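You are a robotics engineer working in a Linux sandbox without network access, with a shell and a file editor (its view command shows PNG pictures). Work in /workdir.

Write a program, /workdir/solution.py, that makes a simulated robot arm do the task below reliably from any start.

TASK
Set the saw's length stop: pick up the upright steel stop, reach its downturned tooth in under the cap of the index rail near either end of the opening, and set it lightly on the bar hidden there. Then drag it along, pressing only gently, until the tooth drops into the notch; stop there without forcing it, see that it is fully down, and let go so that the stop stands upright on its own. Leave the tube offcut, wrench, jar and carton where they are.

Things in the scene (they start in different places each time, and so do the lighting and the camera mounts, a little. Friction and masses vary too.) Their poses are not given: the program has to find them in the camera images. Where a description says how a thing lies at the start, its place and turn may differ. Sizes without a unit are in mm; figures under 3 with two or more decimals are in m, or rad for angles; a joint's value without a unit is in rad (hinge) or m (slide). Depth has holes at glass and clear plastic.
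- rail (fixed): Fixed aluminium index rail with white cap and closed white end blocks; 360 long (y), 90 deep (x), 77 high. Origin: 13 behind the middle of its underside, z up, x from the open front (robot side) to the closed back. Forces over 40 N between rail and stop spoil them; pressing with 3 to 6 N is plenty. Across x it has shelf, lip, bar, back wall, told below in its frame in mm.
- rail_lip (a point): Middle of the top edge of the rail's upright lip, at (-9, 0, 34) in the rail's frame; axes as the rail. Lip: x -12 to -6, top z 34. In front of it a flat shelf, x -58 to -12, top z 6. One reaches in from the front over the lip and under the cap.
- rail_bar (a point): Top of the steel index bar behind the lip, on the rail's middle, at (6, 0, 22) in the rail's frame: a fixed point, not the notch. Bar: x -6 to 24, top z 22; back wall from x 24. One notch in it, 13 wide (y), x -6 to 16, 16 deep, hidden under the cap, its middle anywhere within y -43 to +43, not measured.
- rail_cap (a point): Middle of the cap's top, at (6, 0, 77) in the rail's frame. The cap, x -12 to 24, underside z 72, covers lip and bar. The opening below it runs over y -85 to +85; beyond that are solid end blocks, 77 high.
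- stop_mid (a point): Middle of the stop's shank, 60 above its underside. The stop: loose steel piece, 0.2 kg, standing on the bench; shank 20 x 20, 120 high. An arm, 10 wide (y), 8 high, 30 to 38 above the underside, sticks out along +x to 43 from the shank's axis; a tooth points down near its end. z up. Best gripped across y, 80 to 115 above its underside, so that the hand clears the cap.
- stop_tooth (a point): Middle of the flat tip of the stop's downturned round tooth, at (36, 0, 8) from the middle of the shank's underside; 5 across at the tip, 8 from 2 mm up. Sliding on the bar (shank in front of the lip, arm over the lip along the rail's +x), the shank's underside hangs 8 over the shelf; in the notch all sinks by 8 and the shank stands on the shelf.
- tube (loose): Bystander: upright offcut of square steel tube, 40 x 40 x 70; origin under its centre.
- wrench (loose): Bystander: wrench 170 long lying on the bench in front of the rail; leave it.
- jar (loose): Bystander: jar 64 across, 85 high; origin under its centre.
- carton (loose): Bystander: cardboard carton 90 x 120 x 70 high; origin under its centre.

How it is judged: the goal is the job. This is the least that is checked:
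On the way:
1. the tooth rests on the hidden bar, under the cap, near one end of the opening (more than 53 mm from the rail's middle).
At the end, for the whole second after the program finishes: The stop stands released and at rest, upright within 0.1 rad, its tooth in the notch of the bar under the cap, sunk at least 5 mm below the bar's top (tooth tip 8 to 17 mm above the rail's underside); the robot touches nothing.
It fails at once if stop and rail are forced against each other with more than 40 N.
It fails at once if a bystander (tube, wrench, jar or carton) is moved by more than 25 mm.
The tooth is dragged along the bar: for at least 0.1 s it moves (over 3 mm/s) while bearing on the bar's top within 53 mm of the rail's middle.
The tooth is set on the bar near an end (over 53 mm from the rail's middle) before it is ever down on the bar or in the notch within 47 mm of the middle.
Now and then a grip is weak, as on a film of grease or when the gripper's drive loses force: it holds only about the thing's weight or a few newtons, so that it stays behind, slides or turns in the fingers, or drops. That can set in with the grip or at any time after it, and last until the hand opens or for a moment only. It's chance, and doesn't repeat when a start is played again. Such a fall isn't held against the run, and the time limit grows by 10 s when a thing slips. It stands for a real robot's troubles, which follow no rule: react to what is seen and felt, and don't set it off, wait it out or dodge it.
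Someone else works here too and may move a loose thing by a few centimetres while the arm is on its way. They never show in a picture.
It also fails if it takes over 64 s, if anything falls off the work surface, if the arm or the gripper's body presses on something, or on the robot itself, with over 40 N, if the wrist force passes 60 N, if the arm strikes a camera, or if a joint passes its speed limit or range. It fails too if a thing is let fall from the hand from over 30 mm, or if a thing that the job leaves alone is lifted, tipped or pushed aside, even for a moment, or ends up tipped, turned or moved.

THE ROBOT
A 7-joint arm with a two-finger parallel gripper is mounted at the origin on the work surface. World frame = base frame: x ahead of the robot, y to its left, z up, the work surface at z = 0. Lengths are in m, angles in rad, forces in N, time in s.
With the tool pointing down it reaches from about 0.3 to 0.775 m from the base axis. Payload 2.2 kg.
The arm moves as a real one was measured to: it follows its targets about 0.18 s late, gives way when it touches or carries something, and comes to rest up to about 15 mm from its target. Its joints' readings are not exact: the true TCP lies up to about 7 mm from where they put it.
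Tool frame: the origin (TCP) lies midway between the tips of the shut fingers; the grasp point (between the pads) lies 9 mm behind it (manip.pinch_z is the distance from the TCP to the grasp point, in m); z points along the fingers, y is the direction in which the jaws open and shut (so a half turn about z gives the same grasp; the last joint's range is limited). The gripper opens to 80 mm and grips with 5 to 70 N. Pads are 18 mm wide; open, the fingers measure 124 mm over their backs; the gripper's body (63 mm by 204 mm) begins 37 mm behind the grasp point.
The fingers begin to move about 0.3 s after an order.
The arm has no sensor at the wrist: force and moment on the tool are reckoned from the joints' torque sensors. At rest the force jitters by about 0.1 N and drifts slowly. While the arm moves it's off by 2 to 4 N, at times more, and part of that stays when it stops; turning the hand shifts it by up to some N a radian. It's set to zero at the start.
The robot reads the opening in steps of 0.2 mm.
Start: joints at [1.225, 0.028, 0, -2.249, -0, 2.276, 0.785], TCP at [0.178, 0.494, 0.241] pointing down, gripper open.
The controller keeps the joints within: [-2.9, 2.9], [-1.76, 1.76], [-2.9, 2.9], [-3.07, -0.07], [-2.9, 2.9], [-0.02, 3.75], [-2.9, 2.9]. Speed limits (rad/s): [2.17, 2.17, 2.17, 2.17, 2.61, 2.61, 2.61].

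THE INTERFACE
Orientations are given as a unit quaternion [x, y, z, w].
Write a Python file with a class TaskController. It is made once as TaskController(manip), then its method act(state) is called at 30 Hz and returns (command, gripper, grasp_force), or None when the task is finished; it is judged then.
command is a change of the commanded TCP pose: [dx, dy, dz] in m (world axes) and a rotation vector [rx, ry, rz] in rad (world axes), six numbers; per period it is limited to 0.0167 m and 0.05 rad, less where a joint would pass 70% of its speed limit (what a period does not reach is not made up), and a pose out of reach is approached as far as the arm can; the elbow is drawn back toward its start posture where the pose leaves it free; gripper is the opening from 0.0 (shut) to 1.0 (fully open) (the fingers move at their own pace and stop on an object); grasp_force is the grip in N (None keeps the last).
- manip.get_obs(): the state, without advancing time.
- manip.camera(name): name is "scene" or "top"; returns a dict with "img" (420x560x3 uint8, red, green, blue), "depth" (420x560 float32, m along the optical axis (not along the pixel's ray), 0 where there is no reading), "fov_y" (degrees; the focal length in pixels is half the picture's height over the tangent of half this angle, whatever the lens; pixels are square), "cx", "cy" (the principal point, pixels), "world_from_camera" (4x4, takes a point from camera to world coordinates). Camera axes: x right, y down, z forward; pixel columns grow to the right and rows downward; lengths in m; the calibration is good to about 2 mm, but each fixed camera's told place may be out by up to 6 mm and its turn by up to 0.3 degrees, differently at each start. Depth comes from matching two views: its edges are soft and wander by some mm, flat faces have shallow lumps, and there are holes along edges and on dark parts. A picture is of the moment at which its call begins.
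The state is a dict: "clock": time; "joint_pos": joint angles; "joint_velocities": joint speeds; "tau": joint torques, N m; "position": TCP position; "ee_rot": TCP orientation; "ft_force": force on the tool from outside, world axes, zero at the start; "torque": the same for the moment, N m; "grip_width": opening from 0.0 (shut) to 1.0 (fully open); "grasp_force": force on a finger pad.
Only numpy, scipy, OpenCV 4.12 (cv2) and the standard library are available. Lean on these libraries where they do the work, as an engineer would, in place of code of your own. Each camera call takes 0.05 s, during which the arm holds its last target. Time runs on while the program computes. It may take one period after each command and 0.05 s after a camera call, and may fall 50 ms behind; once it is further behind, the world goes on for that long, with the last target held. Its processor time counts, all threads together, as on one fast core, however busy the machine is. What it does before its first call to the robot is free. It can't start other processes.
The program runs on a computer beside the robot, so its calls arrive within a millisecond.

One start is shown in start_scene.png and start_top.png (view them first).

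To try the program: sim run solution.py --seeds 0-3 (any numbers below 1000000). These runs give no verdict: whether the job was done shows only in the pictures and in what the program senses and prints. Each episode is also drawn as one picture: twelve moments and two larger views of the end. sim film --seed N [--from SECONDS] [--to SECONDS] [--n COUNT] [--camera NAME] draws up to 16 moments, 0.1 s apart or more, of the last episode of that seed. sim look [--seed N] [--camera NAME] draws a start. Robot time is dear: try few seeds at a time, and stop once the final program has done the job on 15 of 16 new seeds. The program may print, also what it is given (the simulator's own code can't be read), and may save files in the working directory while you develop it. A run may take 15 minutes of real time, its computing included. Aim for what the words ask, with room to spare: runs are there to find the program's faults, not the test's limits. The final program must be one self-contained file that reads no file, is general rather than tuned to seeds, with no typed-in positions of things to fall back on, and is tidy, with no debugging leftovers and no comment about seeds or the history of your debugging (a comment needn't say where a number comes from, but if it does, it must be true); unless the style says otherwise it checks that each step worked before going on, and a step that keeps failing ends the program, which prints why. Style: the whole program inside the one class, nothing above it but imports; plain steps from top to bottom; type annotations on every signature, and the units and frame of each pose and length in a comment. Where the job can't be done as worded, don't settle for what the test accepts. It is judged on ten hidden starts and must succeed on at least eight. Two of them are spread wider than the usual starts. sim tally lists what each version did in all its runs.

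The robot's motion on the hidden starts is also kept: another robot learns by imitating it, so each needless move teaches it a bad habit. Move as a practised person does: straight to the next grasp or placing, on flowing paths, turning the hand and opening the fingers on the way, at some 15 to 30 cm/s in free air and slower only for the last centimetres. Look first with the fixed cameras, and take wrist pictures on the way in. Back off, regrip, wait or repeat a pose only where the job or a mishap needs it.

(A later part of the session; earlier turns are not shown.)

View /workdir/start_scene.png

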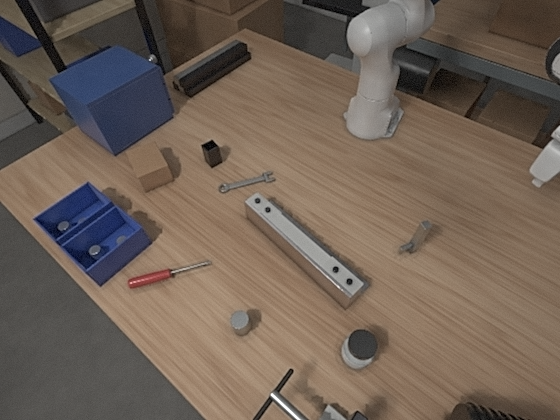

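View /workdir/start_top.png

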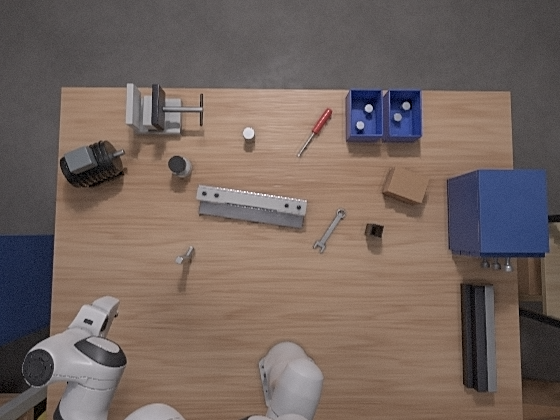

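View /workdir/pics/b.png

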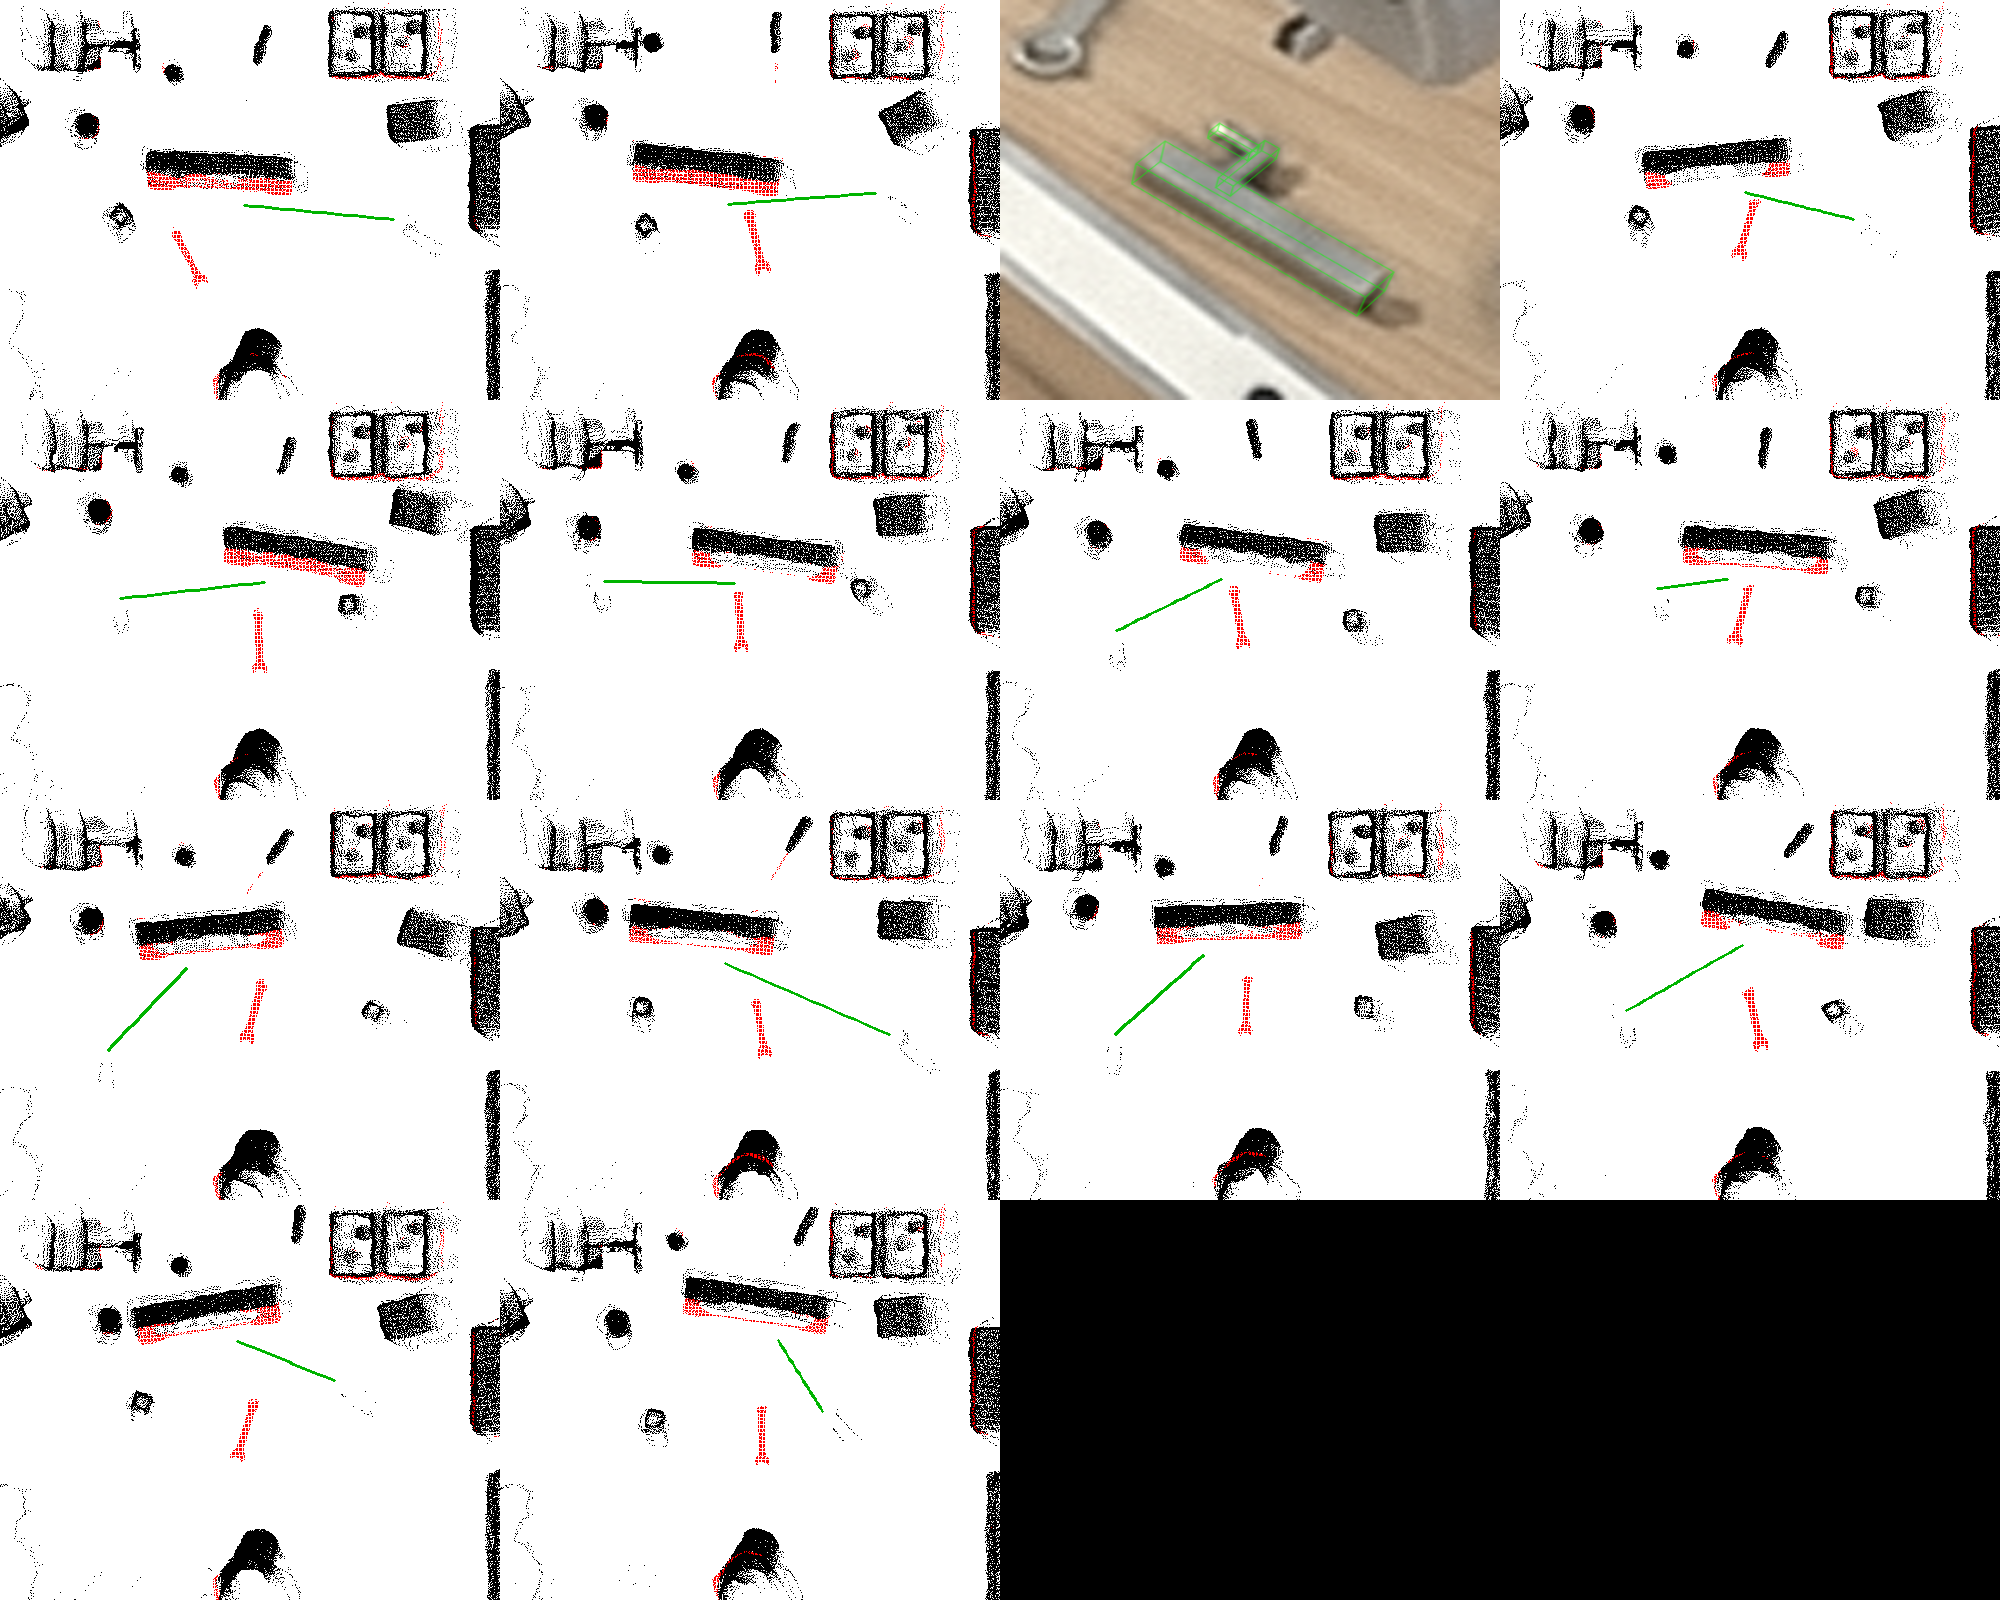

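```bash
cd /workdir; python3 - <<'E'
s=open('/workdir/solution.py').read()
def rep(a,b,n=1):
    global s
    assert s.count(a)>=1,a
    s=s.replace(a,b)
a=s.index('    def find_clutter'); b=s.index('    def clear_way')
s=s[:a]+'''    def map_clutter(self, views: list[dict], stop: np.ndarray) -> None:
        """Notes all but the stop that stands up from the bench, and flat things that are greyer than its wood."""
        corners = self.apply(stop, np.array([corner for box in self.STOP for corner in product(*box.T)]))
        for view, camera in zip(views, self.cameras.values()):
            outline = np.zeros(view["height"].shape, np.uint8)
            cv2.fillConvexPoly(outline, cv2.convexHull(self.project(view, corners).astype(np.int32)), 1)
            view["height"][cv2.dilate(outline, np.ones((11, 11))) > 0] = -1
            camera["background"] = np.maximum(cv2.dilate(view["height"], np.ones((2, 2))), 0.002)
        top = views[-1]
        colour = cv2.cvtColor(cv2.blur(top["image"], (2, 2)), cv2.COLOR_RGB2HSV)[..., 1]
        flat = self.cloud(top, (colour < 0.6 * cv2.medianBlur(colour, 41)) & (abs(top["height"]) < 0.015))
        points = np.concatenate([self.cloud(top, top["height"] > 0.015), flat * [1, 1, 0]])
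        self.clutter = points[np.linalg.norm((points - self.state["position"])[:, :2], axis=1) > 0.15]

'''+s[b:]
rep("self.clutter = self.find_clutter(views, stop)","self.map_clutter(views, stop)")
a=s.index('        points = np.concatenate([self.cloud(view, cv2.erode'); b=s.index('        cells = ((points')
s=s[:a]+'''        clouds = []
        for view in views:
            robot = cv2.dilate(np.uint8(view["height"] > 0.145), np.ones((9, 9))) > 0
            clouds.append(self.cloud(view, (view["height"] > view["background"] + 0.01) & ~robot))
        points = np.concatenate(clouds)
        points = points[(abs(np.hypot(*points.T[:2]) - 0.52) < 0.28) & (points[:, 0] > 0)]
'''+s[b:]
rep("among the small things in reach that are not known clutter","among the small things in reach that rise over the background")
rep('''"rays": rays.astype(np.float32)}  # camera frame, per m of depth''','''"rays": rays.astype(np.float32),  # camera frame, per m of depth
                                           "background": 0.08}  # m, height below which nothing counts as the stop''')
rep("[0].min() > 0.06:","[0].min() > 0.056:")
rep('''        middle = (self.goal[:3, 3] + stop[:3, 3]) * [0.5, 0.5, 0]
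        bow = middle * max(0.37 / np.linalg.norm(middle) - 1, 0)  # m, keeps the path away from the robot's base
        self.move(self.shifted(stop @ grip, above), 0.28, bow)''','''        self.move(self.shifted(stop @ grip, above), 0.28)''')
rep('''        options = []
        for turn in (short,''','''        middle = (start[:3, 3] + goal[:3, 3]) * [0.5, 0.5, 0]
        wanted = min(0.38, np.linalg.norm(start[:2, 3]), np.linalg.norm(goal[:2, 3]))  # m, least distance from the base
        bow = bow + middle * max(wanted / np.linalg.norm(middle) - 1, 0)
        options = []
        for turn in (short,''')
rep('"bow": np.asarray(bow)','"bow": bow')
open('/workdir/solution.py','w').write(s)
E
sed -i 's/c.clutter=c.find_clutter(V,s)/c.map_clutter(V,s)/' dev/off2.py; python3 dev/off2.py
```

```text
530_75 [400.9 -359.3 0.0 | 0.0 0.0 145.1] 30865 turn -1.83 T 3.62 (-0.0 0.0 0.0) 0.031 [28. 93.  8. 41.  2.]
537_108 [467.1 -313.3 0.0 | 0.0 0.0 -36.7] 29064 turn -1.87 T 3.53 (-24.9 -1.9 0.0) 0.031 [19. 84.  8. 35.  1.]
  fallen [443.4 86.3 10.0 | 89.5 0.0 179.8] 0.09796309471130371
552_85 [401.9 -258.5 0.0 | 0.0 0.0 71.2] 28282 turn -3.12 T 3.27 (-0.0 0.0 0.0) 0.031 [22. 89.  7. 26.  1.]
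572_-116 [453.4 323.9 0.0 | 0.0 0.0 112.0] 29136 turn 0.73 T 1.65 (0.0 0.0 -0.0) 0.031 [21. 86.  8. 22.  1.]
573_-37 [496.4 364.1 0.0 | 0.0 0.0 -62.9] 29745 turn 0.82 T 1.72 (0.0 -0.0 0.0) 0.031 [24. 95.  8. 14.  1.]
581_-8 [373.1 333.1 0.0 | 0.0 0.0 134.2] 28538 turn 1.12 T 1.64 (0.0 0.0 -0.0) 0.031 [20. 89.  7. 21.  1.]
587_-15 [478.7 230.2 0.0 | 0.0 0.0 73.9] 29106 turn 0.06 T 1.91 (0.0 0.0 -0.0) 0.031 [16. 94.  8. 23.  1.]
625_102 [324.7 354.1 0.0 | 0.0 0.0 72.3] 33885 turn 0.04 T 1.24 (0.0 0.0 -0.0) 0.031 [18. 86.  8. 22.  2.]
638_119 [362.9 -349.3 0.0 | 0.0 0.0 145.9] 29876 turn -1.82 T 3.70 (-0.0 0.0 0.0) 0.031 [ 17. 106.   8.  31.   2.]
653_54 [364.7 335.8 0.0 | 0.0 0.0 86.5] 30109 turn 0.28 T 1.38 (0.0 0.0 -0.0) 0.031 [21. 97.  8. 24.  1.]
664_-61 [422.6 308.8 0.0 | 0.0 0.0 -57.8] 29265 turn 0.91 T 1.59 (0.0 0.0 -0.0) 0.031 [16. 99.  8. 14.  2.]
676_110 [498.1 -210.5 0.0 | 0.0 0.0 -79.0] 28922 turn -2.60 T 3.23 (-0.0 0.0 0.0) 0.031 [20. 88.  8. 22.  1.]
698_-18 [422.4 -181.7 0.0 | 0.0 0.0 36.2] 28468 turn -0.59 T 3.04 (-0.0 0.0 0.0) 0.031 [19. 92.  8. 31.  1.]
```

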